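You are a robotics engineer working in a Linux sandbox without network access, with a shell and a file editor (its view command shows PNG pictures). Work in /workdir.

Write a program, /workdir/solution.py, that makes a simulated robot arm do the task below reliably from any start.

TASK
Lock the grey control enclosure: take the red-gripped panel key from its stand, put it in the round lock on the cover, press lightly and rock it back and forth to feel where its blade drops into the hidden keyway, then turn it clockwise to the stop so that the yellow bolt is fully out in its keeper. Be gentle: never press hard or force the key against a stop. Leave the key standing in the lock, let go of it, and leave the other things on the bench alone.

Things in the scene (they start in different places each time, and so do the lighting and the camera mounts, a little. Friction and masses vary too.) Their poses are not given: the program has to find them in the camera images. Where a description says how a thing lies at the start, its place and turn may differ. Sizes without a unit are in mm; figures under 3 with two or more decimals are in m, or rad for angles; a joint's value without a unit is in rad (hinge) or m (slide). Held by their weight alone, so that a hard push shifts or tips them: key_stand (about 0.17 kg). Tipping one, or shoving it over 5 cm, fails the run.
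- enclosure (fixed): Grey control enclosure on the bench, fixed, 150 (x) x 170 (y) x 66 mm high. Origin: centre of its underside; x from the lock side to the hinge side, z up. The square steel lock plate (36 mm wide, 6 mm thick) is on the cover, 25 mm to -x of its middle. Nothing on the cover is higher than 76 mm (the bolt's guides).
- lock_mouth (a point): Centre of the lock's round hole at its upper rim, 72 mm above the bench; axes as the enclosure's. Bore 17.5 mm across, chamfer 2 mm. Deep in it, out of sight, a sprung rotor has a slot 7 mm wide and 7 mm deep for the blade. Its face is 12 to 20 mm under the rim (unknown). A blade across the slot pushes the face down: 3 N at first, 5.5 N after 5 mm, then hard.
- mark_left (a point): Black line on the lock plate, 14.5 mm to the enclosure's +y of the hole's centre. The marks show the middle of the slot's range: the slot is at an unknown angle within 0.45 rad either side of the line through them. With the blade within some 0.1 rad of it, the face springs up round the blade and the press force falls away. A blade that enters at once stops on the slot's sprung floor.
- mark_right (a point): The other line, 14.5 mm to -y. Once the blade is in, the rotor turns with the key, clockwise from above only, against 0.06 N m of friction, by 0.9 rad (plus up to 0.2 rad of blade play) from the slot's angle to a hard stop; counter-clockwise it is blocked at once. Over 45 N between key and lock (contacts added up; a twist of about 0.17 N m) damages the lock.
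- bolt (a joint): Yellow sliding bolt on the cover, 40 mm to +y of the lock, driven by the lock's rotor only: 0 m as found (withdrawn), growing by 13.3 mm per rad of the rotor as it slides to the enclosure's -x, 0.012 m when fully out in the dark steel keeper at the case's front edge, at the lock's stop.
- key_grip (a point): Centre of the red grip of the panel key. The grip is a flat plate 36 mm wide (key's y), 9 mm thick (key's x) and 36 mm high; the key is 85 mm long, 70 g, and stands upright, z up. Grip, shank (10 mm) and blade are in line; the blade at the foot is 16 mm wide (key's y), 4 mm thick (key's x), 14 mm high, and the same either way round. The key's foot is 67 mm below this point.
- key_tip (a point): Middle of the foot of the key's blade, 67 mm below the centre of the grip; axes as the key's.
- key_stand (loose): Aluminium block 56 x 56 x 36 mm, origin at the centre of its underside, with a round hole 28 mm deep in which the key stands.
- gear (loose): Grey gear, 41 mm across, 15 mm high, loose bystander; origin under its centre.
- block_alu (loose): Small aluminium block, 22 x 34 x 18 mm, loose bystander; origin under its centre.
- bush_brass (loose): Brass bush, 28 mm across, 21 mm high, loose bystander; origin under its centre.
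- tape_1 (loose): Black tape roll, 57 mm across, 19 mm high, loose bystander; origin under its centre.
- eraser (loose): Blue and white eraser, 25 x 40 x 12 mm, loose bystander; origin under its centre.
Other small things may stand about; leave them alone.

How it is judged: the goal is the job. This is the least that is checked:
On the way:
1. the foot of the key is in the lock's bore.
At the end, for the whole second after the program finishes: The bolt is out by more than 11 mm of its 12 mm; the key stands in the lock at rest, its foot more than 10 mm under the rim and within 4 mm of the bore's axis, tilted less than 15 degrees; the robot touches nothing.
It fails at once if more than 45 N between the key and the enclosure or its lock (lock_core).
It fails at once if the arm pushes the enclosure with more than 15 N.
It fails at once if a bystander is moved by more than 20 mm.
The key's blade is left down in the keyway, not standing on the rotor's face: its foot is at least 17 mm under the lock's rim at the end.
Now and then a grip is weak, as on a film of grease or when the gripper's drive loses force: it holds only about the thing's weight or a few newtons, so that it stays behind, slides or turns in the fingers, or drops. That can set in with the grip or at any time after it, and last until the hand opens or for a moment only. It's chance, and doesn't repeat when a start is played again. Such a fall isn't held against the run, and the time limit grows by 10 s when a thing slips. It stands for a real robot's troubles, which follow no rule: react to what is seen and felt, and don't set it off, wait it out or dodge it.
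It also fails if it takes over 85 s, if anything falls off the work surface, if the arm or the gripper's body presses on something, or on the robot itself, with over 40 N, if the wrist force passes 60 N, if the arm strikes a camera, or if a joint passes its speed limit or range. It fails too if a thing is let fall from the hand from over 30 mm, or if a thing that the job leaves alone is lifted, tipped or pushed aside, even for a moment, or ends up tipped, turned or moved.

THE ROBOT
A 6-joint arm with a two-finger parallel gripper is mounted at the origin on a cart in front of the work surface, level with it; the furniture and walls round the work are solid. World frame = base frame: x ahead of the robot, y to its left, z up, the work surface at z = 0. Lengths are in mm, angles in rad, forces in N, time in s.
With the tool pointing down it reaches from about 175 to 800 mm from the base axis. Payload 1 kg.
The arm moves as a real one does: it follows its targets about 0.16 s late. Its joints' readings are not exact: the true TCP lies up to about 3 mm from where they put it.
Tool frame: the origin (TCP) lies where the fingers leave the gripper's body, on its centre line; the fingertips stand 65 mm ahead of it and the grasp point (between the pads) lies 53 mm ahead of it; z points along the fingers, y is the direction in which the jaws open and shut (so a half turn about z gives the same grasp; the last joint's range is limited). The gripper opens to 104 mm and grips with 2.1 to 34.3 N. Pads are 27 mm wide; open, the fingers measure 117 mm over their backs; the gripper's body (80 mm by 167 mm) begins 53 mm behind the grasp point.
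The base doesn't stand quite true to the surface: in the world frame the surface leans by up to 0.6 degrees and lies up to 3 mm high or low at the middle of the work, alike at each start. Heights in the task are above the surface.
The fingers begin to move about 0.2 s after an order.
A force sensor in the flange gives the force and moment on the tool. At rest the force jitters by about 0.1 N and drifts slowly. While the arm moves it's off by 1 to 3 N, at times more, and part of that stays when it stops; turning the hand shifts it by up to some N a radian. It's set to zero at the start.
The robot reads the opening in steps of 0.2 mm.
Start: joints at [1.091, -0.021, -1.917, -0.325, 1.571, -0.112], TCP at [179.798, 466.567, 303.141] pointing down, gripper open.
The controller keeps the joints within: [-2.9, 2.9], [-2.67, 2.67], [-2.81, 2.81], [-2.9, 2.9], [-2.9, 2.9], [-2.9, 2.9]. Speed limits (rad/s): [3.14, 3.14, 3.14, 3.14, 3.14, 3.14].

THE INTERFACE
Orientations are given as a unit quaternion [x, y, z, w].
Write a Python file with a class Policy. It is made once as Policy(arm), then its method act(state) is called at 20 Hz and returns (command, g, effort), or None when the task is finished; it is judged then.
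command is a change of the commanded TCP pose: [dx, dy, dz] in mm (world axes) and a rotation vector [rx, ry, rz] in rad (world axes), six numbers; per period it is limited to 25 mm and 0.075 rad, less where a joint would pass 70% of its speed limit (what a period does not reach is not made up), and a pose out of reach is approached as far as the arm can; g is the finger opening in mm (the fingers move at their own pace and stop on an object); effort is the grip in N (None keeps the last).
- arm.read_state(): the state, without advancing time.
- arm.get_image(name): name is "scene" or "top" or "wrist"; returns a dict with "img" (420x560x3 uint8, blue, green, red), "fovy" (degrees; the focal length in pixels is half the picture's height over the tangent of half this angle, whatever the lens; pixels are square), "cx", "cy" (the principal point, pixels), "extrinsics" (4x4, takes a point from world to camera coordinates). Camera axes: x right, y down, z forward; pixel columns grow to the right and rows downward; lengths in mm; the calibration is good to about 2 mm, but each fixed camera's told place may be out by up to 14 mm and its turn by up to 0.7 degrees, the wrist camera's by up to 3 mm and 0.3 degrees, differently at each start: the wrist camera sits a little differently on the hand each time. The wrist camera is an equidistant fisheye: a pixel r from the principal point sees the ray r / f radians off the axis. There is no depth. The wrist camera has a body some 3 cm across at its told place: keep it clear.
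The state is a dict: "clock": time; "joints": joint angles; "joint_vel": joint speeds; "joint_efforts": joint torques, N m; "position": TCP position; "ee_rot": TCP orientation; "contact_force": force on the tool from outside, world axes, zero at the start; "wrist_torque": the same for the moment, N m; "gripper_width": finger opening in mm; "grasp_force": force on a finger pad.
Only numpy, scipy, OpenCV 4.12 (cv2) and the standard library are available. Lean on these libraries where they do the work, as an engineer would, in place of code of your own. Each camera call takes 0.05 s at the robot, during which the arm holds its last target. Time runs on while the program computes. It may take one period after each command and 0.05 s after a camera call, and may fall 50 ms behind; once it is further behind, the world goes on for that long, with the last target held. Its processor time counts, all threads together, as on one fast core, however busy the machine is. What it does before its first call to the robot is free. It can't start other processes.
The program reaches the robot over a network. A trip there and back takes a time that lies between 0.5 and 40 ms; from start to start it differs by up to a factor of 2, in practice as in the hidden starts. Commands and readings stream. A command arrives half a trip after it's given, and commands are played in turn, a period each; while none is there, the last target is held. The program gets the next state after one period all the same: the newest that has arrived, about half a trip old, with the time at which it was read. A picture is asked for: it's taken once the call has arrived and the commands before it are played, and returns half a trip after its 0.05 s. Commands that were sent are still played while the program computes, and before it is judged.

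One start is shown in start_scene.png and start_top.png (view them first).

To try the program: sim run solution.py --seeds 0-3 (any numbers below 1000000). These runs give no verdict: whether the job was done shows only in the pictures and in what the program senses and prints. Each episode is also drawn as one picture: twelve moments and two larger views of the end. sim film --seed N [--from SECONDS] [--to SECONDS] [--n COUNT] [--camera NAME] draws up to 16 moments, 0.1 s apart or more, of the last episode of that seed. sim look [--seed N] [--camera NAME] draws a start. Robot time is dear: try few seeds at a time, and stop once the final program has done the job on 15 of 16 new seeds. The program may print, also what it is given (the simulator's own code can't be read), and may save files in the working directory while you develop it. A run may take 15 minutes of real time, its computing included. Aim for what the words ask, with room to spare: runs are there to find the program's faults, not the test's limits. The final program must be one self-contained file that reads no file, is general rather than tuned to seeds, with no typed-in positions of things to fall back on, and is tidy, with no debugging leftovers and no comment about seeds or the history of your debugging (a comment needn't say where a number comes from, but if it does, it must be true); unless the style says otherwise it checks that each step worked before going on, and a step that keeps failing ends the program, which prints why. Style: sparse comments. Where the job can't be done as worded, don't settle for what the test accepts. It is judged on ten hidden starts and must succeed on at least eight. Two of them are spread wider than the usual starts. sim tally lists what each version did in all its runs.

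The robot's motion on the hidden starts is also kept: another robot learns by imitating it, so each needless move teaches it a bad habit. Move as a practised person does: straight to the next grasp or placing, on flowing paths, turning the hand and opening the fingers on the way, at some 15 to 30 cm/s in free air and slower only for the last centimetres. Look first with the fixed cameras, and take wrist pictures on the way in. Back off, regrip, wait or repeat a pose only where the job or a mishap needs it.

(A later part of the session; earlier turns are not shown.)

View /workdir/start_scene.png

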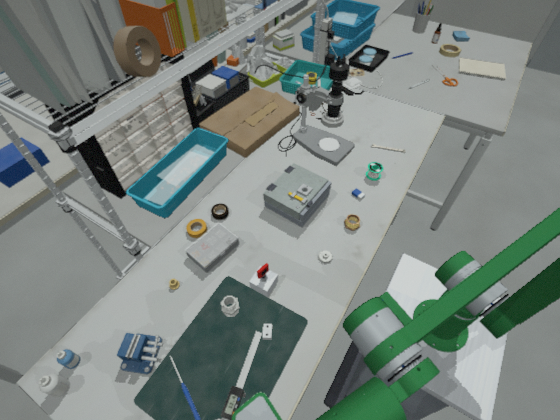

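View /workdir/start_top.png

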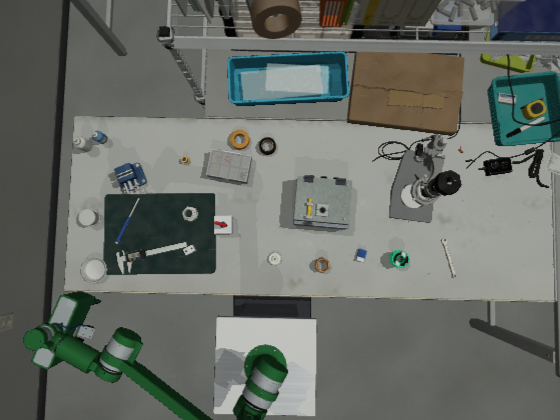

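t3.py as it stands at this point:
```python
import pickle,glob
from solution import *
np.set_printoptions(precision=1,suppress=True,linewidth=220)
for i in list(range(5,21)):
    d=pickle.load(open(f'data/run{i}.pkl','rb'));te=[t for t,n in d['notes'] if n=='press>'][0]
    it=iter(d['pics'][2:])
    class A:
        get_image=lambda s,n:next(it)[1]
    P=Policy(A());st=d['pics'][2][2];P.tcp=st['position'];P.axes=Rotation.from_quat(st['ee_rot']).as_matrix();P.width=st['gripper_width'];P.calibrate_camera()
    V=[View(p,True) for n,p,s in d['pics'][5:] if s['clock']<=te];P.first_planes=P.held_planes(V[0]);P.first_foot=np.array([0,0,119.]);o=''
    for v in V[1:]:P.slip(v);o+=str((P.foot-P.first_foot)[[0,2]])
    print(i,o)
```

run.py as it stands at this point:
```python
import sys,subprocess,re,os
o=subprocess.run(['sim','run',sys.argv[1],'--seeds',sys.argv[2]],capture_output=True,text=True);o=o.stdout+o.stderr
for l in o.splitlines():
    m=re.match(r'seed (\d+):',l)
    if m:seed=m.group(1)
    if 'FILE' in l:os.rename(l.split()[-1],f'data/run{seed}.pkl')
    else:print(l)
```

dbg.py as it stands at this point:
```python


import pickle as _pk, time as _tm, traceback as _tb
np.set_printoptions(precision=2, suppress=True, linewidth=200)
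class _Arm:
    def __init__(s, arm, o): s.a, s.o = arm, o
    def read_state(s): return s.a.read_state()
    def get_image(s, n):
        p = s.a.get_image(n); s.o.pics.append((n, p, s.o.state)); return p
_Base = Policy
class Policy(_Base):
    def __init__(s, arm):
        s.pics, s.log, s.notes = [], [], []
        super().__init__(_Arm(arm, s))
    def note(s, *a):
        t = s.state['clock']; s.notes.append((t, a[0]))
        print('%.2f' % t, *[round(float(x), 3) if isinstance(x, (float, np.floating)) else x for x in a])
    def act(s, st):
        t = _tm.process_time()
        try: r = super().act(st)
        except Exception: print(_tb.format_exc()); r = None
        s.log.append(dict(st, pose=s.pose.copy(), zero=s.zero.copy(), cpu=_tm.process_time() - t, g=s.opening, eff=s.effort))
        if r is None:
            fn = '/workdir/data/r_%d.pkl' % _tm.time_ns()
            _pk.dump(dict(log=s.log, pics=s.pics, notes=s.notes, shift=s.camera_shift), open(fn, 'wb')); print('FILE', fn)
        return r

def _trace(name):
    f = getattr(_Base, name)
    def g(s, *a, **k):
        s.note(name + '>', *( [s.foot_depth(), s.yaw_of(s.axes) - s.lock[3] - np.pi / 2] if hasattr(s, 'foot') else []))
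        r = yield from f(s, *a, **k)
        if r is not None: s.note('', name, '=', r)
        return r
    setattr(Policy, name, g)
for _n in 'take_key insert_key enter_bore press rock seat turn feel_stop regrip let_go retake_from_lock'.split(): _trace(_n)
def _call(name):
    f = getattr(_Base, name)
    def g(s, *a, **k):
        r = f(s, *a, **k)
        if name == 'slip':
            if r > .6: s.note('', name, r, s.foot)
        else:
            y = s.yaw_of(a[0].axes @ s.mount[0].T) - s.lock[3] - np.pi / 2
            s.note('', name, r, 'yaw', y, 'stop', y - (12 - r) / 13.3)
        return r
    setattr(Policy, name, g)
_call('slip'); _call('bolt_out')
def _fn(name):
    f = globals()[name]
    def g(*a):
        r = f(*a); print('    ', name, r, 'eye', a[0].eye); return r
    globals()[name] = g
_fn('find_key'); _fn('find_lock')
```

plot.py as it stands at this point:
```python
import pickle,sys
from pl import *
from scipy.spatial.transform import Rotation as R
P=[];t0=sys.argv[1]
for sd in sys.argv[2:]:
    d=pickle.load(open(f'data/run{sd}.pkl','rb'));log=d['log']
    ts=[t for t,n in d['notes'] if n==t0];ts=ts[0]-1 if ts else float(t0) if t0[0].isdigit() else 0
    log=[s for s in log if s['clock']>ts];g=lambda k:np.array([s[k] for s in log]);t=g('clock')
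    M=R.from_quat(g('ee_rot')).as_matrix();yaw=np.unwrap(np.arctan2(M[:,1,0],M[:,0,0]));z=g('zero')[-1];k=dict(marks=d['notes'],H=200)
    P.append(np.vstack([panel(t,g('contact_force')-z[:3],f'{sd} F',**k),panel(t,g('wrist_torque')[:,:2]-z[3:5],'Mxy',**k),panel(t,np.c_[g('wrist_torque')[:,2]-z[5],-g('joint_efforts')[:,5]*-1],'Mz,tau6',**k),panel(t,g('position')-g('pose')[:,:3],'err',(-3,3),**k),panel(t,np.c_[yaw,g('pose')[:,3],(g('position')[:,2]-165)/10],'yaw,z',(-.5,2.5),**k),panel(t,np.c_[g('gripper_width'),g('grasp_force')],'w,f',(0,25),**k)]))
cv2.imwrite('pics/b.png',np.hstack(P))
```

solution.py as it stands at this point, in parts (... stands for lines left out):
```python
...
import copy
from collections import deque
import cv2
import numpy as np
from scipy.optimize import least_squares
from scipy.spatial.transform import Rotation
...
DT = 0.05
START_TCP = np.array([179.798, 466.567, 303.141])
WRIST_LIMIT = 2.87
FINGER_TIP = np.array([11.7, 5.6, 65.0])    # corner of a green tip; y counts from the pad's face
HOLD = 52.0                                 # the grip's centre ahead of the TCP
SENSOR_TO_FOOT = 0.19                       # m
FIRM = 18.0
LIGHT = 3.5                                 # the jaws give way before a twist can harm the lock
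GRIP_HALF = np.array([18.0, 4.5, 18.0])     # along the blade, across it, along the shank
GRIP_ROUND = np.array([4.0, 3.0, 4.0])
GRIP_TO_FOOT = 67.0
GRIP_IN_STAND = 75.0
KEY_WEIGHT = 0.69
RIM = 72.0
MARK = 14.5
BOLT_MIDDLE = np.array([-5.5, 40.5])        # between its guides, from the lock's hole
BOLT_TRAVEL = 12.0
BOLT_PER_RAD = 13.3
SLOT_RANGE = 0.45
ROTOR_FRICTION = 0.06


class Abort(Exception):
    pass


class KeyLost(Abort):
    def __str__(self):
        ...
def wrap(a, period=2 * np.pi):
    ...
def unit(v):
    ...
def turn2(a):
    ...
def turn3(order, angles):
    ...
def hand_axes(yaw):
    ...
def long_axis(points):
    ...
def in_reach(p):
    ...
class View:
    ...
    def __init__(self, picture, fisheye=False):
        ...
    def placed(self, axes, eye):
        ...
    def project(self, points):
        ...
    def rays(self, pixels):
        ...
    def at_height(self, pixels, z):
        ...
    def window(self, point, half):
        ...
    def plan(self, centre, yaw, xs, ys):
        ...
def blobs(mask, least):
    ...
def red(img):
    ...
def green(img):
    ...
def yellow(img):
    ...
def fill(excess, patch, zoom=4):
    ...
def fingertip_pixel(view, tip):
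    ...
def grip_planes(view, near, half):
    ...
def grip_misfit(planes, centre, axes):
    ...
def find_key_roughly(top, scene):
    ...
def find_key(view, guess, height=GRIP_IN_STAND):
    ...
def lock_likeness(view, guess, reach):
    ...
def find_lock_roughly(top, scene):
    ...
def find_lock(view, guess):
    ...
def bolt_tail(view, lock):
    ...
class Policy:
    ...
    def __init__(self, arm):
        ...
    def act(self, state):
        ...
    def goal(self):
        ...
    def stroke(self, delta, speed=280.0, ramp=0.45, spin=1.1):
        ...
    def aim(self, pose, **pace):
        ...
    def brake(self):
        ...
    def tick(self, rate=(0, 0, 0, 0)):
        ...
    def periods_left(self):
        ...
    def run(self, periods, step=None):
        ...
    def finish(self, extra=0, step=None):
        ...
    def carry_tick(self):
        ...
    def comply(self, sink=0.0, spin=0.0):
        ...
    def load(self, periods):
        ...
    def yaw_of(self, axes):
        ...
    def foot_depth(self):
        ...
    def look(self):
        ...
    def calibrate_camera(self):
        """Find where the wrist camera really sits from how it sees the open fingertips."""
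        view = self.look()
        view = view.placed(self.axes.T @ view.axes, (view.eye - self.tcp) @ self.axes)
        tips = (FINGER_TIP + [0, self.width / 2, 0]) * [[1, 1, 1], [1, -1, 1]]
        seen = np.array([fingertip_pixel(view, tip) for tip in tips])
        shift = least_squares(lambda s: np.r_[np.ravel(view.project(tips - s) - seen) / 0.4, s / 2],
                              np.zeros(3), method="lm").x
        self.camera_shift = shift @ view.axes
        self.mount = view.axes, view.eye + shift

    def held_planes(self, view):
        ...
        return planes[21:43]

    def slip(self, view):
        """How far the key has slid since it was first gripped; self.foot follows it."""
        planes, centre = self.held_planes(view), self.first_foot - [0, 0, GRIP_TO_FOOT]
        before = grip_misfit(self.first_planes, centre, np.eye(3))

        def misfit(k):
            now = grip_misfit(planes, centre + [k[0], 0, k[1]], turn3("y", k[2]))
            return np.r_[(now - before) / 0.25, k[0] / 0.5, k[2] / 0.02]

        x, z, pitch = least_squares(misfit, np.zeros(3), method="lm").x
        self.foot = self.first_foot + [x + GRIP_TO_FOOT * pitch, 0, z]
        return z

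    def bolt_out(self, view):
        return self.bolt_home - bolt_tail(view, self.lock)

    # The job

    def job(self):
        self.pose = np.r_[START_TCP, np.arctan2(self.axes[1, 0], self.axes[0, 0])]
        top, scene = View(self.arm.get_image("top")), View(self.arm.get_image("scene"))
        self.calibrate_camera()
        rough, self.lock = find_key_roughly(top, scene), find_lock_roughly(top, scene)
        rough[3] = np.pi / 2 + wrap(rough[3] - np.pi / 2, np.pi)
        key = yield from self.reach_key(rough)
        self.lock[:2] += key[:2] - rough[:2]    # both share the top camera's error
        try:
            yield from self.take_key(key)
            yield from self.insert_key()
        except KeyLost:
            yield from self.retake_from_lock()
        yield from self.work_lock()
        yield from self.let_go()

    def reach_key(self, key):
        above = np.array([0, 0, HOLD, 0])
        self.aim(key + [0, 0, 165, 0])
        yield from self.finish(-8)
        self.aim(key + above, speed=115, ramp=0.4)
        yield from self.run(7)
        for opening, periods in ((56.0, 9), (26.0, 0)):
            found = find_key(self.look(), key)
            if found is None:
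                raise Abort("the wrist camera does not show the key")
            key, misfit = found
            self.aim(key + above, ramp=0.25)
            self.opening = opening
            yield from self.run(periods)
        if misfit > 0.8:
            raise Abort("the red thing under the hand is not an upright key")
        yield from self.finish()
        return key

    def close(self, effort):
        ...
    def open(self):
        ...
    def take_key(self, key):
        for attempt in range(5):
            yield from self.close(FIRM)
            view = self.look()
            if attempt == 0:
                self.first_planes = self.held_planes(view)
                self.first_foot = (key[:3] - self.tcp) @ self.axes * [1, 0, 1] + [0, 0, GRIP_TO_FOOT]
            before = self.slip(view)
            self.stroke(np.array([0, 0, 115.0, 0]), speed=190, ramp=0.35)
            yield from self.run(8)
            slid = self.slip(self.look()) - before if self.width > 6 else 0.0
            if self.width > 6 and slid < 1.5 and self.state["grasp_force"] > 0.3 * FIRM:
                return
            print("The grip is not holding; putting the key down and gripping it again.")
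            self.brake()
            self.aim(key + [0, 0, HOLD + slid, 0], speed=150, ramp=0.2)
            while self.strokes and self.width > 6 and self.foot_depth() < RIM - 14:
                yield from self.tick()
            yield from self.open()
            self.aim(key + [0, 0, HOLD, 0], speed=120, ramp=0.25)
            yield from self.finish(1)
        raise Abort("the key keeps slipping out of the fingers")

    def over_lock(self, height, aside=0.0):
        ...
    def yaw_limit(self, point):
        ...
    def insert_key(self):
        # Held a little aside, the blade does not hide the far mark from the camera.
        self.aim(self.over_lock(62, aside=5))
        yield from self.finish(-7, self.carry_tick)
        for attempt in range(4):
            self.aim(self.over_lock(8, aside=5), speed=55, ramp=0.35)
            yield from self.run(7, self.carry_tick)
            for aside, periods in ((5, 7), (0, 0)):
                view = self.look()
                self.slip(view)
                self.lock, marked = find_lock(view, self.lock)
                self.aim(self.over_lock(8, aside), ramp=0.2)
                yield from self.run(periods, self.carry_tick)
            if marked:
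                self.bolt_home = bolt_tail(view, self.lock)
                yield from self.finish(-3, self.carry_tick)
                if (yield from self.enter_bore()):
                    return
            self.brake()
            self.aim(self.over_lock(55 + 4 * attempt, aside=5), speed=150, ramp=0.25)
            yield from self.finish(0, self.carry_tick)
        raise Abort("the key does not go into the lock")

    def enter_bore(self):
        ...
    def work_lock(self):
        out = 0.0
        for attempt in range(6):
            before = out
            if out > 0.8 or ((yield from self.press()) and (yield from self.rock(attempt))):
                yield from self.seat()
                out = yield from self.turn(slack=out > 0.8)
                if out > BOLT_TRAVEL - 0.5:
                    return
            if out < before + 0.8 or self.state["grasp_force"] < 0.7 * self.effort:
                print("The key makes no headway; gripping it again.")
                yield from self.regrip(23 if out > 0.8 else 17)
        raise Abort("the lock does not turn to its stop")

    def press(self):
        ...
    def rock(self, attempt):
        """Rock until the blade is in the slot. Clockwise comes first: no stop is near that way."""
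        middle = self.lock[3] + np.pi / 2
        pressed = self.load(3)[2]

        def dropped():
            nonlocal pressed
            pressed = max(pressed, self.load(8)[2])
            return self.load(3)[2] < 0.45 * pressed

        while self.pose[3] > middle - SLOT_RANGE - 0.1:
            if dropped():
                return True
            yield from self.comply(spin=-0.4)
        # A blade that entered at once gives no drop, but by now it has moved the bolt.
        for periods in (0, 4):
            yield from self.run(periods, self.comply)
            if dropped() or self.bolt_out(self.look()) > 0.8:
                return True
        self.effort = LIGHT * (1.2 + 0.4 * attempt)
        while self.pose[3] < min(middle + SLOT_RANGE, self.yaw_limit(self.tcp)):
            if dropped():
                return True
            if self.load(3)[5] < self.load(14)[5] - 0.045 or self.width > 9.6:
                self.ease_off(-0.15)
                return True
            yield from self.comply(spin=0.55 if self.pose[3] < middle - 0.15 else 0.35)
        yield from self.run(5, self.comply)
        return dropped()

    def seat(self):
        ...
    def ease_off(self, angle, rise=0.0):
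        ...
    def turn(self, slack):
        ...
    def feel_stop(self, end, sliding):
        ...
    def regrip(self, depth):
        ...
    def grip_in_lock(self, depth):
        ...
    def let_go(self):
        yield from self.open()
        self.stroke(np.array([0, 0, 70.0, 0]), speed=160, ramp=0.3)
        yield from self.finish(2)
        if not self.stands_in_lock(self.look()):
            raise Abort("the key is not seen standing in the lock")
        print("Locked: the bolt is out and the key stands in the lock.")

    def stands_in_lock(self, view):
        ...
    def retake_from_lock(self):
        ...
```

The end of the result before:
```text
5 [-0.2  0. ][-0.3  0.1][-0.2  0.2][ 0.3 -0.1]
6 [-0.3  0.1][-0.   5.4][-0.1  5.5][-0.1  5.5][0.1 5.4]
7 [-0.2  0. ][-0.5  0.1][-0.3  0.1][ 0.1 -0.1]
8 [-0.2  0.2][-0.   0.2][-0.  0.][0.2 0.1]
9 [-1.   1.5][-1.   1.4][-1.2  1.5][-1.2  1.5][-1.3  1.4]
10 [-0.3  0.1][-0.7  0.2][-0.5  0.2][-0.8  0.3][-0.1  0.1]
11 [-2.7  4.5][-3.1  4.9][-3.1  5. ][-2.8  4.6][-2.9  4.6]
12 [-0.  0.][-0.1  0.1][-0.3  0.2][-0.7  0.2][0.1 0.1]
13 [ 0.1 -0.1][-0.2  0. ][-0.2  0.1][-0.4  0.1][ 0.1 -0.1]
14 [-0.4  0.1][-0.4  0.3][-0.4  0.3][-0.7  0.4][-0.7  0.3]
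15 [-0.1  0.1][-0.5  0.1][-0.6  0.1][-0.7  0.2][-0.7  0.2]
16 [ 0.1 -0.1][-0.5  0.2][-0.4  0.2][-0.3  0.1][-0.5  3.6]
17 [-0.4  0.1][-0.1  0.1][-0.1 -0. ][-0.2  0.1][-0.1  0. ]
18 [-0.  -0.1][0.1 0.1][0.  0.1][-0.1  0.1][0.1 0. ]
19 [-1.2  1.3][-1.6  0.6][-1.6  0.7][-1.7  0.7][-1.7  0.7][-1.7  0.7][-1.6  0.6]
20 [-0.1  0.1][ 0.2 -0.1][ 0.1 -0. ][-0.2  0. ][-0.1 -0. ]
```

```bash
cd /workdir; python3 - <<'E'
s=open('solution.py').read()
a=s.index("        def misfit(k):\n            now");b=s.index("    def bolt_out")
s=s[:a]+'''        def misfit(k):
            now = grip_misfit(planes, centre + k[:3], turn3("y", k[3]))
            return np.r_[(now - before) / 0.25, k[:2] / 0.25, k[3] / 0.015]

        x, _, z, pitch = least_squares(misfit, np.zeros(4), method="lm").x
        swing = x + GRIP_TO_FOOT * pitch
        self.foot = self.first_foot + [swing if abs(swing) > 1.2 else 0, 0, z]
        return z

'''+s[b:]
open('solution.py','w').write(s)
s=open('dbg.py').read().replace("if r > .6:","if abs(r) > .8:");open('dbg.py','w').write(s)
E
python3 t3.py;  cat solution.py dbg.py > dev.py; python3 run.py dev.py 9,17,19,21-25 | grep -v -e drawn -e printed -e find_ -e '= True';  python3 plot.py 'press>' 9 17 19
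```

View /workdir/pics/b.png

```text
5 [ 0. -0.][ 0. -0.][0. 0.][0.  0.1]
6 [ 0.  -0.1][0.  5.5][0.  5.6][0.  5.5][0.  5.6]
7 [ 0. -0.][ 0.  -0.1][ 0.  -0.1][ 0. -0.]
8 [0. 0.][0.  0.2][0. 0.][0.  0.1]
9 [0.  0.3][0.  0.2][0.  0.2][0.  0.2][0.  0.2]
10 [ 0. -0.][ 0.  -0.1][ 0. -0.][ 0.  -0.1][0.  0.1]
11 [0.  1.2][0.  1.5][0.  1.6][0.  1.4][0.  1.4]
12 [ 0. -0.][0. 0.][ 0. -0.][ 0.  -0.1][0.  0.1]
13 [ 0. -0.][ 0.  -0.1][ 0. -0.][ 0. -0.][ 0. -0.]
14 [ 0. -0.][0.  0.1][0.  0.1][0.  0.1][0. 0.]
15 [0. 0.][ 0.  -0.2][ 0.  -0.1][ 0. -0.][ 0. -0.]
16 [ 0.  -0.2][ 0.  -0.1][ 0. -0.][ 0. -0.][0.  3.5]
17 [ 0.  -0.1][ 0. -0.][ 0.  -0.1][ 0. -0.][ 0. -0.]
18 [ 0.  -0.1][0.  0.1][0.  0.1][0. 0.][ 0. -0.]
19 [ 0.  -0.4][ 0.  -1.4][ 0.  -1.3][ 0.  -1.3][ 0.  -1.3][ 0.  -1.3][ 0.  -1.4]
20 [0. 0.][0.  0.1][0.  0.1][0. 0.][0. 0.]
seed 9: ran (17.5 s)
  peaks (forces smoothed over 0.04 s; joint_speed as a share of its limit): {'wrist_N': 3.11, 'joint_speed': 0.23}
    3.32 take_key>
    4.12 insert_key> 45.59 -0.141
    6.63 enter_bore> -16.096 -0.002
    8.38 press> 7.437 -0.002
    9.53 rock> 16.695 -0.003
    10.38 seat> 19.188 -0.261
    11.18 turn> 22.688 -0.483
    11.18  bolt_out 0.332 yaw -0.486 stop -1.363
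    12.54  bolt_out 7.511 yaw -1.093 stop -1.43
    13.29 feel_stop> 23.248 -1.364
    14.99  bolt_out 12.315 yaw -1.438 stop -1.415
    14.99  turn = 12.315
    14.99 let_go> 22.644 -1.438
    Locked: the bolt is out and the key stands in the lock.
seed 17: ran (17.55 s)
  peaks (forces smoothed over 0.04 s; joint_speed as a share of its limit): {'wrist_N': 3.69, 'joint_speed': 0.25}
    3.52 take_key>
    4.32 insert_key> 46.874 -0.159
    6.62 enter_bore> -16.064 -0.003
    8.43 press> 7.197 -0.002
    10.28 rock> 23.515 -0.004
    11.73  bolt_out 5.445 yaw -0.501 stop -0.994
    11.73 seat> 24.648 -0.501
    11.73 turn> 24.648 -0.501
    11.73  bolt_out 5.739 yaw -0.524 stop -0.994
    12.89 feel_stop> 24.608 -0.93
    15.04  bolt_out 12.633 yaw -1.031 stop -0.984
    15.04  turn = 12.633
    15.04 let_go> 21.621 -1.031
    Locked: the bolt is out and the key stands in the lock.
seed 19: ran (16.71 s)
  peaks (forces smoothed over 0.04 s; joint_speed as a share of its limit): {'wrist_N': 3.12, 'joint_speed': 0.41}
    3.32 take_key>
    4.12 insert_key> 47.096 0.572
    6.48 enter_bore> -16.066 -0.003
    8.18 press> 7.008 -0.002
    10.24 rock> 25.278 -0.004
    11.69  bolt_out 3.426 yaw -0.502 stop -1.147
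    11.69 seat> 26.305 -0.502
    11.69 turn> 26.305 -0.502
    11.69  bolt_out 3.706 yaw -0.521 stop -1.145
    12.59  bolt_out 8.491 yaw -0.892 stop -1.156
    13.25 feel_stop> 25.927 -1.096
    14.20  bolt_out 11.779 yaw -1.117 stop -1.134
    14.20  turn = 11.779
    14.20 let_go> 24.49 -1.117
    Locked: the bolt is out and the key stands in the lock.
seed 21: ran (17.42 s)
  peaks (forces smoothed over 0.04 s; joint_speed as a share of its limit): {'wrist_N': 3.7, 'joint_speed': 0.35}
    3.67 take_key>
    4.47 insert_key> 46.456 0.571
    6.63 enter_bore> -16.078 -0.002
    8.34 press> 7.179 -0.002
    10.19 rock> 23.799 -0.002
    11.64  bolt_out 2.172 yaw -0.502 stop -1.241
    11.64 seat> 24.703 -0.499
    11.64 turn> 24.703 -0.499
    11.64  bolt_out 2.417 yaw -0.521 stop -1.242
    12.75  bolt_out 8.747 yaw -0.991 stop -1.236
    13.36 feel_stop> 23.799 -1.173
    14.91  bolt_out 12.496 yaw -1.235 stop -1.198
    14.91  turn = 12.496
    14.91 let_go> 22.548 -1.235
    Locked: the bolt is out and the key stands in the lock.
seed 22: ran (20.02 s)
  peaks (forces smoothed over 0.04 s; joint_speed as a share of its limit): {'wrist_N': 3.13, 'joint_speed': 0.3}
    3.29 take_key>
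    4.15 insert_key> 48.344 -0.313
    6.43 enter_bore> -16.521 -0.003
    8.20 press> 7.444 -0.002
    9.31 rock> 16.222 -0.002
    10.76  bolt_out 0.13 yaw -0.504 stop -1.396
    11.02  bolt_out 0.165 yaw -0.571 stop -1.461
    12.93 seat> 18.791 0.156
    13.63 turn> 21.577 0.223
    13.63  bolt_out 0.003 yaw 0.223 stop -0.679
    15.19  bolt_out 7.271 yaw -0.421 stop -0.777
    16.00 feel_stop> 22.192 -0.711
    17.50  bolt_out 12.243 yaw -0.772 stop -0.754
    17.50  turn = 12.243
    17.50 let_go> 21.499 -0.775
    Locked: the bolt is out and the key stands in the lock.
seed 23: ran (17.97 s)
  peaks (forces smoothed over 0.04 s; joint_speed as a share of its limit): {'wrist_N': 3.54, 'joint_speed': 0.25}
    3.42 take_key>
    4.22 insert_key> 49.816 -0.459
    7.03 enter_bore> -16.072 -0.005
    8.74 press> 7.004 -0.002
    10.39 rock> 21.43 -0.003
    11.84  bolt_out 2.75 yaw -0.501 stop -1.197
    11.84 seat> 22.747 -0.498
    11.84 turn> 22.747 -0.498
    11.84  bolt_out 3.036 yaw -0.52 stop -1.194
    12.85  bolt_out 8.613 yaw -0.941 stop -1.196
    13.46 feel_stop> 21.779 -1.13
    15.46  bolt_out 12.25 yaw -1.223 stop -1.204
    15.46  turn = 12.25
    15.46 let_go> 20.317 -1.223
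    Locked: the bolt is out and the key stands in the lock.
seed 24: ran (17.81 s)
  peaks (forces smoothed over 0.04 s; joint_speed as a share of its limit): {'wrist_N': 2.99, 'joint_speed': 0.35}
    3.27 take_key>
    4.08 insert_key> 47.494 -0.289
    6.03 enter_bore> -16.054 -0.003
    7.74 press> 7.047 -0.002
    9.39 rock> 21.286 -0.004
    9.84 seat> 23.402 -0.106
    10.64 turn> 27.094 -0.326
    10.64  bolt_out 0.309 yaw -0.326 stop -1.205
    12.00  bolt_out 6.76 yaw -0.93 stop -1.324
    12.85 feel_stop> 27.822 -1.256
    15.30  bolt_out 12.481 yaw -1.38 stop -1.343
    15.30  turn = 12.481
    15.30 let_go> 27.34 -1.38
    Locked: the bolt is out and the key stands in the lock.
seed 25: ran (19.62 s)
  peaks (forces smoothed over 0.04 s; joint_speed as a share of its limit): {'wrist_N': 3.14, 'joint_speed': 0.37}
    3.29 take_key>
    4.15 insert_key> 48.404 0.507
    6.34 enter_bore> -16.518 -0.003
    8.10 press> 7.454 -0.002
    9.07 rock> 14.727 -0.001
    10.52  bolt_out 0.125 yaw -0.504 stop -1.397
    10.78  bolt_out 0.206 yaw -0.571 stop -1.458
    12.38 seat> 16.996 0.041
    13.13 turn> 20.365 0.108
    13.13  bolt_out 0.133 yaw 0.108 stop -0.784
    14.64  bolt_out 7.224 yaw -0.511 stop -0.87
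    15.45 feel_stop> 21.2 -0.804
    17.10  bolt_out 11.966 yaw -0.875 stop -0.877
    17.10  turn = 11.966
    17.10 let_go> 19.984 -0.878
    Locked: the bolt is out and the key stands in the lock.
8 run
```

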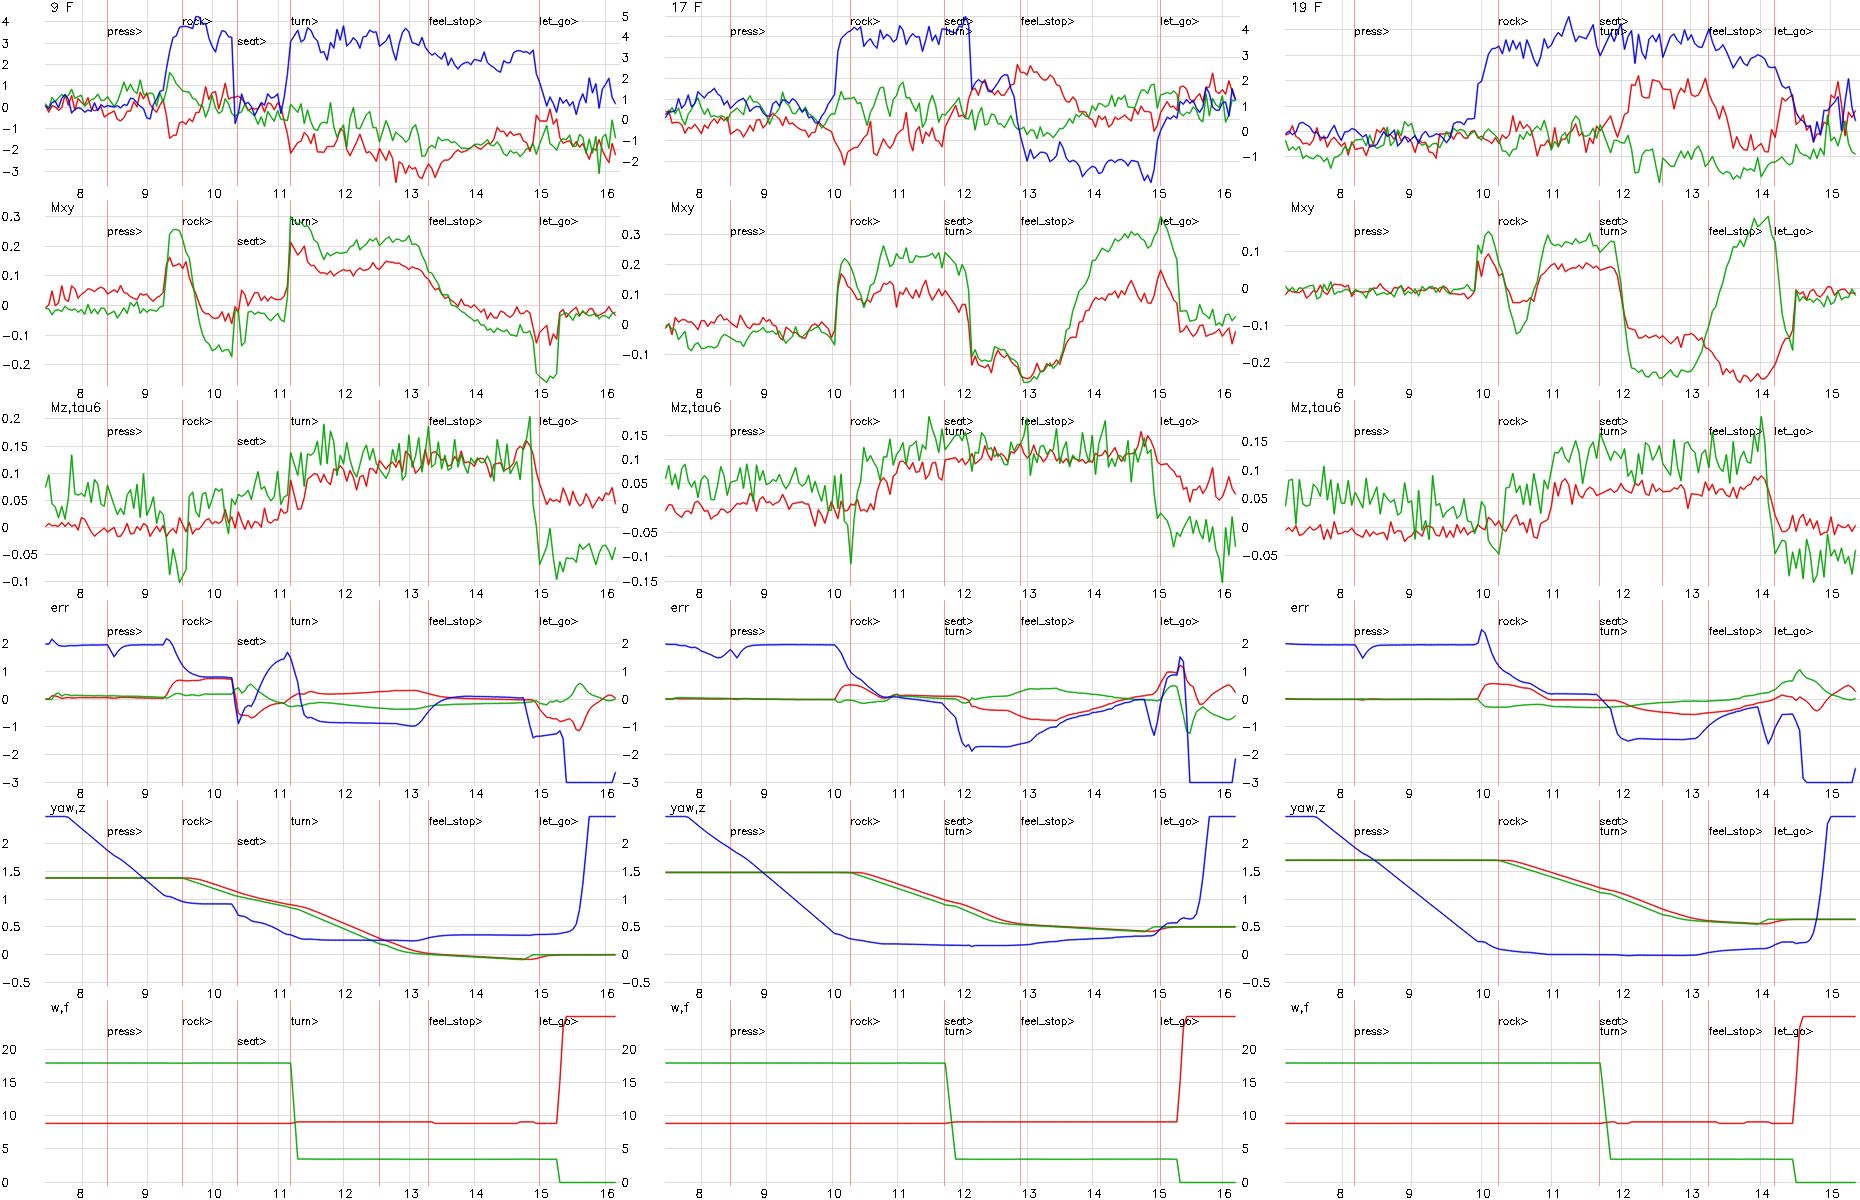

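```bash
cd /workdir; python3 - <<'E'
s=open('solution.py').read()
def rep(a,b):
    global s
    assert s.count(a)==1,a
    s=s.replace(a,b)
def cut(a,b,new):
    global s
    i=s.index(a);j=s.index(b,i) if b else len(s);s=s[:i]+new+s[j:]
cut("    def slip(","    def bolt_out",'''    def key_shift(self, planes, leeway):
        """Shift of the foot along the tool's x and z since the key was gripped.

        leeway: how much x, y, z and pitch are expected to change."""
        centre = self.gripped_foot - [0, 0, GRIP_TO_FOOT]
        before = grip_misfit(self.gripped_planes, centre, np.eye(3))

        def misfit(k):
            now = grip_misfit(planes, centre + k[:3], turn3("y", k[3]))
            return np.r_[(now - before) / 0.25, k / leeway]

        x, _, z, pitch = least_squares(misfit, np.zeros(4), method="lm").x
        return x + GRIP_TO_FOOT * pitch, z

    def slip(self, view):
        """How far the hanging key has slid in the fingers; self.foot follows it."""
        x, z = self.key_shift(self.held_planes(view), [0.25, 0.25, 50, 0.015])
        self.foot = self.gripped_foot + [x if abs(x) > 1.2 else 0, 0, z]
        return z

''')
cut("        rough[3] = np.pi / 2 + wrap","    def reach_key",'''        along_marks = self.lock[3] + np.pi / 2
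        rough[3] = along_marks + wrap(rough[3] - along_marks, np.pi)
        if rough[3] > self.yaw_limit(rough) - 0.15:
            rough[3] -= np.pi
        key = yield from self.reach_key(rough)
        self.lock[:2] += key[:2] - rough[:2]    # both share the top camera's error
        yield from self.bring_key(key)
        yield from self.work_lock()
        yield from self.let_go()

    def bring_key(self, key):
        for _ in range(3):
            try:
                yield from self.take_key(key)
                yield from self.insert_key()
                return
            except KeyLost:
                print("The key fell from the hand; looking for it.")
            self.brake()
            self.opening = 80.0
            if np.linalg.norm(self.tcp[:2] - self.lock[:2]) < np.linalg.norm(self.tcp[:2] - key[:2]):
                yield from self.retake_from_lock()
                return
            key = yield from self.reach_key(key)
        raise Abort("the key keeps falling from the hand")

''')
rep('''        if misfit > 0.8:
            raise Abort("the red thing under the hand is not an upright key")''','''        if misfit > 1.0:
            raise Abort("the key does not stand upright in its stand")''')
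rep('raise Abort("the wrist camera does not show the key")','raise Abort("the wrist camera shows no key at the stand")')
cut("            view = self.look()\n            if attempt == 0:","            self.stroke(np.array([0, 0, 115.0",'''            planes = self.held_planes(self.look())
            foot = (key[:3] - self.tcp) @ self.axes * [1, 0, 1] + [0, 0, GRIP_TO_FOOT]
            if attempt > 0:
                foot[0] = self.gripped_foot[0] + self.key_shift(planes, [3, 0.25, 0.3, 0.005])[0]
            self.foot, self.gripped_foot, self.gripped_planes = foot, foot, planes
''')
rep("self.slip(self.look()) - before if","self.slip(self.look()) if")
cut("        while self.pose[3] > middle - SLOT_RANGE - 0.1:","        while self.pose[3] < min(middle",'''        for beyond in (0.1, 0.35) if attempt else (0.1,):
            while self.pose[3] > middle - SLOT_RANGE - beyond:
                if dropped():
                    return True
                yield from self.comply(spin=-0.4)
            # A blade that entered at once gives no drop, but by now it has moved the bolt.
            for periods in (0, 4):
                yield from self.run(periods, self.comply)
                if dropped() or self.bolt_out(self.look()) > BOLT_MOVED:
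                    return True
        self.effort = LIGHT * (1.15 + 0.15 * attempt)
''')
s=s.replace("out > 0.8","out > BOLT_MOVED").replace("before + 0.8","before + BOLT_MOVED")
rep("BOLT_PER_RAD = 13.3\n","BOLT_PER_RAD = 13.3\nBOLT_MOVED = 0.8                            # least travel that the pictures show for certain\n")
rep('''        if not self.stands_in_lock(self.look()):
            raise Abort("the key is not seen standing in the lock")
''','''        view = self.look()
        if not self.stands_in_lock(view):
            raise Abort("the key is not seen standing in the lock")
        if self.bolt_out(view) < BOLT_TRAVEL - 1:
            raise Abort("the bolt is not seen fully out")
''')
rep('''        self.brake()
        self.opening = 50.0
''','')
open('solution.py','w').write(s)
E
cat > inj.py <<'E'

_Dbg = Policy
class Policy(_Dbg):
    def __init__(s, arm):
        super().__init__(arm); s.fault = 0; s.k = 0
    def over_lock(s, h, aside=0.):
        p = super().over_lock(h, aside)
        if MODE in ('rim', 'chamfer') and not any(n == 'enter_bore>' for t, n in s.notes):
            p[:3] += hand_axes(p[3]) @ ([4.5, 0, 0] if MODE == 'rim' else [-1.9, 1.2, 0])
        return p
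    def bolt_out(s, v):
        r = super().bolt_out(v)
        return 0. if MODE == 'block' and not any(n == 'seat>' for t, n in s.notes) else r
    def act(s, st):
        r = super().act(st)
        if r is None: return r
        c, g, e = r; names = [n for t, n in s.notes]
        if s.fault == 0:
            if MODE == 'stay' and hasattr(s, 'foot'): s.fault = 1
            if MODE == 'press' and 'press>' in names: s.fault = 1
            if MODE == 'turn' and 'turn>' in names and st['clock'] > [t for t, n in s.notes if n == 'turn>'][0] + .5: s.fault = 1
            if MODE == 'droplock' and 'enter_bore>' in names and s.foot_depth() > -9: s.fault = 1
            if MODE == 'dropbench' and 'insert_key>' in names and st['clock'] > [t for t, n in s.notes if n == 'insert_key>'][0] + .45: s.fault = 1
        if s.fault == 1:
            s.k += 1
            if g > 20 or (MODE.startswith('drop') and s.k > 7): s.fault = 2
            elif MODE == 'turn': g = 9 + .25 * s.k
            else: g = 10.5
        return c, g, e
E
cat > sm.py <<'E'
import pickle,sys,numpy as np
for sd in sys.argv[1:]:
    d=pickle.load(open(f'data/run{sd}.pkl','rb'));L=d['log'];N=d['notes'];g=lambda k:np.array([s[k] for s in L]);t=g('clock')
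    T=lambda n:[a for a,b in N if b==n]
    if not T('let_go>'):print(sd,'no let_go');continue
    mz=np.convolve(g('wrist_torque')[:,2],[.5,.5],'same');F=g('contact_force')-g('zero')[:,:3];t1=T('let_go>')[0];i=(t>T('enter_bore>')[0]+1.2)&(t<t1) if T('enter_bore>') else t<t1
    M=g('wrist_torque')-g('zero')[:,3:]
    print(sd,'twist at stop %.3f'%(mz[(t>t1-1.2)&(t<t1)].max()-mz[(t>t1+.35)&(t<t1+1)].mean()),'min twist %.3f'%M[i,2].min(),'Fz max %.1f min %.1f'%(F[i,2].max(),F[i,2].min()),'side %.1f'%(np.linalg.norm(M[i,:2],axis=1).max()/.19),'q6 %.2f'%g('joints')[:,5].min())
E
i=30; for m in stay press turn droplock rim chamfer dropbench; do (cat solution.py dbg.py; echo "MODE='$m'"; cat inj.py) > inj_$m.py; echo "== $m"; python3 run.py inj_$m.py $i | grep -v -e drawn -e printed -e '= True' -e '^1 run' | cut -c1-150; python3 sm.py $i; i=$((i+1)); done;  m=block; (cat solution.py dbg.py; echo "MODE='$m'"; cat inj.py) > inj_$m.py;  python3 run.py inj_$m.py 21 | grep -v -e find -e drawn; python3 sm.py 21 9 17 19 22 23 24 25
```

```text
== stay
seed 30: ran (19.53 s)
  peaks (forces smoothed over 0.04 s; joint_speed as a share of its limit): {'wrist_N': 3.02, 'joint_speed': 0.32}
         find_key (array([495.  , 130.4 ,  70.01,   0.92]), np.float64(0.497827958693583)) eye [537.84 183.14 318.69]
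         find_key (array([494.64, 131.61,  71.04,   0.92]), np.float64(0.3469632231867681)) eye [558.92 177.5  266.74]
    3.29 take_key>
    4.15  slip 18.224 [ -0.14   0.   137.54]
    The grip is not holding; putting the key down and gripping it again.
    5.88 insert_key> 50.263 -0.513
         find_lock (array([ 500.55, -220.25,   72.  ,   -0.15]), True) eye [ 533.36 -129.05  331.4 ]
         find_lock (array([ 500.43, -219.57,   72.  ,   -0.16]), True) eye [ 532.36 -140.57  316.23]
    8.51 enter_bore> -16.506 -0.001
    10.28 press> 7.288 -0.002
    12.33 rock> 25.698 -0.003
    13.78  bolt_out 2.013 yaw -0.503 stop -1.254
    13.78 seat> 26.184 -0.5
    13.78 turn> 26.184 -0.5
    13.78  bolt_out 2.349 yaw -0.525 stop -1.251
    14.90  bolt_out 8.323 yaw -0.989 stop -1.266
    15.57 feel_stop> 26.195 -1.201
    17.02  bolt_out 12.351 yaw -1.258 stop -1.232
    17.02  turn = 12.351
    17.02 let_go> 25.128 -1.261
         find_key (array([ 499.91, -219.13,  115.57,    0.2 ]), np.float64(0.3097641359801487)) eye [ 584.95 -226.44  319.12]
    18.18  bolt_out 12.423 yaw -1.211 stop -1.179
    Locked: the bolt is out and the key stands in the lock.
30 twist at stop 0.103 min twist -0.033 Fz max 4.7 min -0.5 side 2.1 q6 -1.94
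== press
seed 31: ran (23.47 s)
  peaks (forces smoothed over 0.04 s; joint_speed as a share of its limit): {'wrist_N': 5.56, 'joint_speed': 0.26}
         find_key (array([586.61, 256.61,  72.39,   1.82]), np.float64(0.2588505149225494)) eye [601.12 343.95 317.82]
         find_key (array([586.48, 256.89,  72.89,   1.82]), np.float64(0.21438181450448052)) eye [594.75 337.81 268.86]
    3.32 take_key>
    4.12 insert_key> 47.731 0.257
         find_lock (array([ 497.44, -285.62,   72.  ,   -0.02]), True) eye [ 516.17 -198.89  331.87]
         find_lock (array([ 497.3 , -285.61,   72.  ,   -0.02]), True) eye [ 515.76 -208.46  315.6 ]
    7.43 enter_bore> -16.079 -0.004
    10.34 press> 7.557 -0.001
    12.89 rock> 31.99 -0.004
    13.29 seat> 32.298 -0.085
    13.84 turn> 34.621 -0.242
    13.84  bolt_out -0.109 yaw -0.242 stop -1.152
    14.20  bolt_out -0.126 yaw -0.212 stop -1.124
    14.20  turn = -0.126
    The key makes no headway; gripping it again.
    14.20 regrip> 35.643 -0.212
    15.55 press> 17.117 -0.192
    16.15 rock> 19.362 -0.191
    17.10  bolt_out -0.234 yaw -0.489 stop -1.409
    17.36  bolt_out 0.279 yaw -0.558 stop -1.44
    18.06  bolt_out 3.011 yaw -0.754 stop -1.43
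    18.06 seat> 21.199 -0.754
    18.06 turn> 21.199 -0.754
    18.06  bolt_out 3.334 yaw -0.776 stop -1.428
    19.02  bolt_out 8.509 yaw -1.164 stop -1.427
    19.62 feel_stop> 19.782 -1.361
    20.97  bolt_out 12.039 yaw -1.408 stop -1.405
    20.97  turn = 12.039
    20.97 let_go> 19.214 -1.411
         find_key (array([ 497.12, -284.79,  115.68,    0.18]), np.float64(0.3296398976894531)) eye [ 575.77 -291.91  324.01]
    22.12  bolt_out 12.047 yaw -1.365 stop -1.361
    Locked: the bolt is out and the key stands in the lock.
31 twist at stop 0.102 min twist -0.040 Fz max 6.3 min -1.0 side 4.0 q6 -2.18
== turn
seed 32: ran (20.82 s)
  peaks (forces smoothed over 0.04 s; joint_speed as a share of its limit): {'wrist_N': 3.88, 'joint_speed': 0.23}
         find_key (array([456.5 , 116.26,  70.45,   1.41]), np.float64(0.4099433409385888)) eye [486.65 224.03 315.91]
         find_key (array([455.7 , 116.59,  70.07,   1.41]), np.float64(0.416942747949644)) eye [493.41 197.28 264.58]
    3.20 take_key>
    4.06 insert_key> 51.272 0.053
         find_lock (array([ 617.03, -171.14,   72.  ,   -0.22]), True) eye [649.24 -93.32 329.03]
         find_lock (array([ 616.56, -170.09,   72.  ,   -0.22]), True) eye [ 653.56 -100.32  313.97]
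    6.64 enter_bore> -16.509 -0.001
    8.40 press> 7.183 -0.002
    11.02 rock> 29.001 -0.004
    12.47  bolt_out 0.971 yaw -0.5 stop -1.329
    12.47 seat> 30.238 -0.497
    12.47 turn> 30.238 -0.497
    12.47  bolt_out 1.299 yaw -0.523 stop -1.327
    13.73  bolt_out 6.41 yaw -0.985 stop -1.406
    13.73  turn = 6.41
    The key makes no headway; gripping it again.
    13.73 regrip> 29.793 -0.988
    15.09 seat> 22.956 -0.949
    15.59 turn> 23.17 -0.949
    15.59  bolt_out 6.822 yaw -0.949 stop -1.339
    16.71 feel_stop> 25.918 -1.277
    18.31  bolt_out 12.047 yaw -1.342 stop -1.338
    18.31  turn = 12.047
    18.31 let_go> 26.017 -1.345
         find_key (array([ 616.77, -170.19,  115.16,    0.07]), np.float64(0.3256439573762976)) eye [ 696.48 -190.41  316.43]
    19.47  bolt_out 12.011 yaw -1.295 stop -1.294
    Locked: the bolt is out and the key stands in the lock.
32 twist at stop 0.114 min twist -0.053 Fz max 5.0 min -0.4 side 2.8 q6 -1.71
== droplock
seed 33: ran (23.41 s)
  peaks (forces smoothed over 0.04 s; joint_speed as a share of its limit): {'wrist_N': 3.42, 'joint_speed': 0.25}
         find_key (array([506.06, 117.61,  70.28,   1.47]), np.float64(0.4180215165897283)) eye [527.3  201.91 317.73]
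         find_key (array([505.74, 118.65,  71.55,   1.48]), np.float64(0.2898519124266446)) eye [537.57 191.48 266.66]
    3.32 take_key>
    4.12 insert_key> 48.308 -0.105
         find_lock (array([ 426.16, -190.47,   72.  ,    0.01]), True) eye [ 446.36 -105.81  330.8 ]
         find_lock (array([ 426.26, -189.84,   72.  ,   -0.  ]), True) eye [ 444.56 -114.44  314.59]
    6.62 enter_bore> -16.06 -0.002
    10.73  enter_bore = False
    11.63  slip 25.5 [  0.02   0.   144.86]
         find_lock (array([ 426.2 , -189.96,   72.  ,   -0.  ]), True) eye [ 445.75 -114.25  326.18]
    12.03  slip 25.558 [  0.02   0.   144.92]
         find_lock (array([ 426.22, -190.06,   72.  ,   -0.  ]), True) eye [ 445.07 -114.05  321.19]
    12.39 enter_bore> -17.456 -0.003
    12.39  slip 25.552 [  0.02   0.   144.91]
    14.09  slip 25.718 [  0.02   0.   145.08]
    14.09 press> 7.185 -0.002
    16.14 rock> 25.597 -0.002
    17.59  bolt_out 4.006 yaw -0.501 stop -1.102
    17.59 seat> 26.397 -0.501
    17.59 turn> 26.397 -0.501
    17.59  bolt_out 4.322 yaw -0.523 stop -1.101
    18.95 feel_stop> 26.297 -1.034
    20.90  bolt_out 12.136 yaw -1.124 stop -1.114
    20.90  turn = 12.136
    20.90 let_go> 24.531 -1.124
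         find_key (array([ 425.46, -189.96,  115.16,    0.49]), np.float64(0.3283420301597972)) eye [ 504.31 -175.27  344.07]
    22.05  bolt_out 12.306 yaw -1.077 stop -1.054
    Locked: the bolt is out and the key stands in the lock.
33 twist at stop 0.091 min twist -0.026 Fz max 4.5 min -2.6 side 2.5 q6 -2.12
== rim
seed 34: ran (22.93 s)
  peaks (forces smoothed over 0.04 s; joint_speed as a share of its limit): {'wrist_N': 6.39, 'joint_speed': 0.4}
         find_key (array([462.97, 136.45,  71.85,   0.95]), np.float64(0.2888492279802264)) eye [513.38 185.63 317.29]
         find_key (array([463.1 , 136.63,  72.89,   0.95]), np.float64(0.20778554445934683)) eye [528.96 183.3  267.25]
    3.24 take_key>
    4.10 insert_key> 48.413 -0.673
         find_lock (array([ 449.15, -168.58,   72.  ,    0.03]), True) eye [469.19 -74.71 329.96]
         find_lock (array([ 449.01, -168.39,   72.  ,    0.03]), True) eye [467.13 -82.99 314.33]
    6.58 enter_bore> -16.477 -0.002
    10.69  enter_bore = False
         find_lock (array([ 449.05, -168.16,   72.  ,    0.02]), True) eye [467.41 -87.45 325.97]
         find_lock (array([ 449.06, -168.59,   72.  ,    0.03]), True) eye [467.29 -87.5  306.82]
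    12.37 enter_bore> -16.553 -0.009
    14.12 press> 7.367 -0.002
    15.13 rock> 15.424 -0.001
    16.08 seat> 17.072 -0.297
    16.88 turn> 21.558 -0.523
    16.88  bolt_out 0.225 yaw -0.525 stop -1.411
    18.30  bolt_out 8.378 yaw -1.159 stop -1.431
    18.96 feel_stop> 21.589 -1.369
    20.41  bolt_out 12.312 yaw -1.425 stop -1.401
    20.41  turn = 12.312
    20.41 let_go> 21.233 -1.428
         find_key (array([ 447.52, -168.14,  117.29,    0.22]), np.float64(0.22042144464308008)) eye [ 531.87 -174.69  321.82]
    21.57  bolt_out 12.228 yaw -1.378 stop -1.36
    Locked: the bolt is out and the key stands in the lock.
34 twist at stop 0.115 min twist -0.043 Fz max 7.1 min -1.3 side 3.1 q6 -2.08
== chamfer
seed 35: ran (23.12 s)
  peaks (forces smoothed over 0.04 s; joint_speed as a share of its limit): {'wrist_N': 6.19, 'joint_speed': 0.25}
         find_key (array([505.89,  68.66,  72.31,   1.42]), np.float64(0.24143624417185566)) eye [527.84 156.35 318.86]
         find_key (array([505.99,  68.65,  72.64,   1.42]), np.float64(0.1999826593553026)) eye [540.06 145.74 270.29]
    3.47 take_key>
    4.28 insert_key> 47.424 -0.193
         find_lock (array([ 632.87, -162.71,   72.  ,    0.03]), True) eye [648.17 -76.05 333.25]
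         find_lock (array([ 633.09, -162.8 ,   72.  ,    0.03]), True) eye [651.32 -83.12 317.99]
    6.58 enter_bore> -16.117 -0.003
    10.69  enter_bore = False
         find_lock (array([ 633.03, -162.7 ,   72.  ,    0.03]), True) eye [649.24 -81.77 329.87]
         find_lock (array([ 632.91, -162.81,   72.  ,    0.04]), True) eye [648.9  -81.69 309.66]
    12.34 enter_bore> -16.146 -0.006
    14.10 press> 7.435 -0.002
    15.20 rock> 15.978 -0.003
    16.10 seat> 18.975 -0.288
    16.80 turn> 20.982 -0.48
    16.80  bolt_out 0.182 yaw -0.482 stop -1.371
    18.21  bolt_out 6.231 yaw -1.113 stop -1.546
    19.16 feel_stop> 22.183 -1.481
    20.61  bolt_out 11.623 yaw -1.538 stop -1.566
    20.61  turn = 11.623
    20.61 let_go> 21.083 -1.538
         find_key (array([ 632.02, -162.67,  118.17,    0.11]), np.float64(0.12652037357292745)) eye [ 715.12 -176.9   324.19]
    21.77  bolt_out 11.879 yaw -1.492 stop -1.501
    Locked: the bolt is out and the key stands in the lock.
35 twist at stop 0.115 min twist -0.030 Fz max 6.4 min -1.9 side 2.1 q6 -1.94
== dropbench
seed 36: ran (7.42 s)
  peaks (forces smoothed over 0.04 s; joint_speed as a share of its limit): {'wrist_N': 1.74, 'joint_speed': 0.39}
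         find_key (array([509.71,  90.93,  72.61,   2.26]), np.float64(0.2726354003600283)) eye [464.24 172.6  318.81]
         find_key (array([509.82,  91.03,  73.03,   2.26]), np.float64(0.18781339802259664)) eye [476.78 163.99 269.48]
    3.43 take_key>
    4.29 insert_key> 48.398 0.697
    The key fell from the hand; looking for it.
    5.40 retake_from_lock> -57.343 0.236
         find_key None eye [ 611.74 -107.44  310.61]
    Stopped: the key fell from the hand and does not stand where it can be gripped
36 no let_go
seed 21: ran (17.72 s)
  peaks (forces smoothed over 0.04 s; joint_speed as a share of its limit): {'wrist_N': 3.7, 'joint_speed': 0.35}
  printed:
    3.67 take_key>
    4.47 insert_key> 46.456 0.571
    6.63 enter_bore> -16.078 -0.002
    8.34  enter_bore = True
    8.34 press> 7.178 -0.002
    10.19  press = True
    10.19 rock> 23.799 -0.002
    11.64  bolt_out 2.173 yaw -0.502 stop -1.241
    11.90  bolt_out 3.094 yaw -0.568 stop -1.238
    12.25  rock = True
    12.25 seat> 24.888 -0.528
    12.25 turn> 24.888 -0.528
    12.25  bolt_out 3.195 yaw -0.525 stop -1.187
    13.16  bolt_out 7.684 yaw -0.922 stop -1.247
    13.91 feel_stop> 23.658 -1.184
    15.21  bolt_out 12.422 yaw -1.227 stop -1.195
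    15.21  turn = 12.422
    15.21 let_go> 22.678 -1.23
    16.37  bolt_out 12.472 yaw -1.183 stop -1.147
    Locked: the bolt is out and the key stands in the lock.
1 run
21 twist at stop 0.098 min twist -0.050 Fz max 4.8 min -0.5 side 2.4 q6 -2.19
9 twist at stop 0.104 min twist -0.017 Fz max 4.3 min -0.7 side 1.9 q6 -1.95
17 twist at stop 0.105 min twist -0.036 Fz max 5.0 min -3.0 side 1.8 q6 -2.08
19 twist at stop 0.084 min twist -0.024 Fz max 4.5 min -0.6 side 1.6 q6 -2.20
22 twist at stop 0.110 min twist -0.021 Fz max 4.8 min -0.7 side 1.9 q6 -2.02
23 twist at stop 0.091 min twist -0.040 Fz max 4.5 min -0.5 side 2.8 q6 -1.88
24 twist at stop 0.101 min twist -0.036 Fz max 4.1 min -0.9 side 1.7 q6 -1.80
25 twist at stop 0.098 min twist -0.030 Fz max 4.5 min -0.6 side 1.9 q6 -1.92
```

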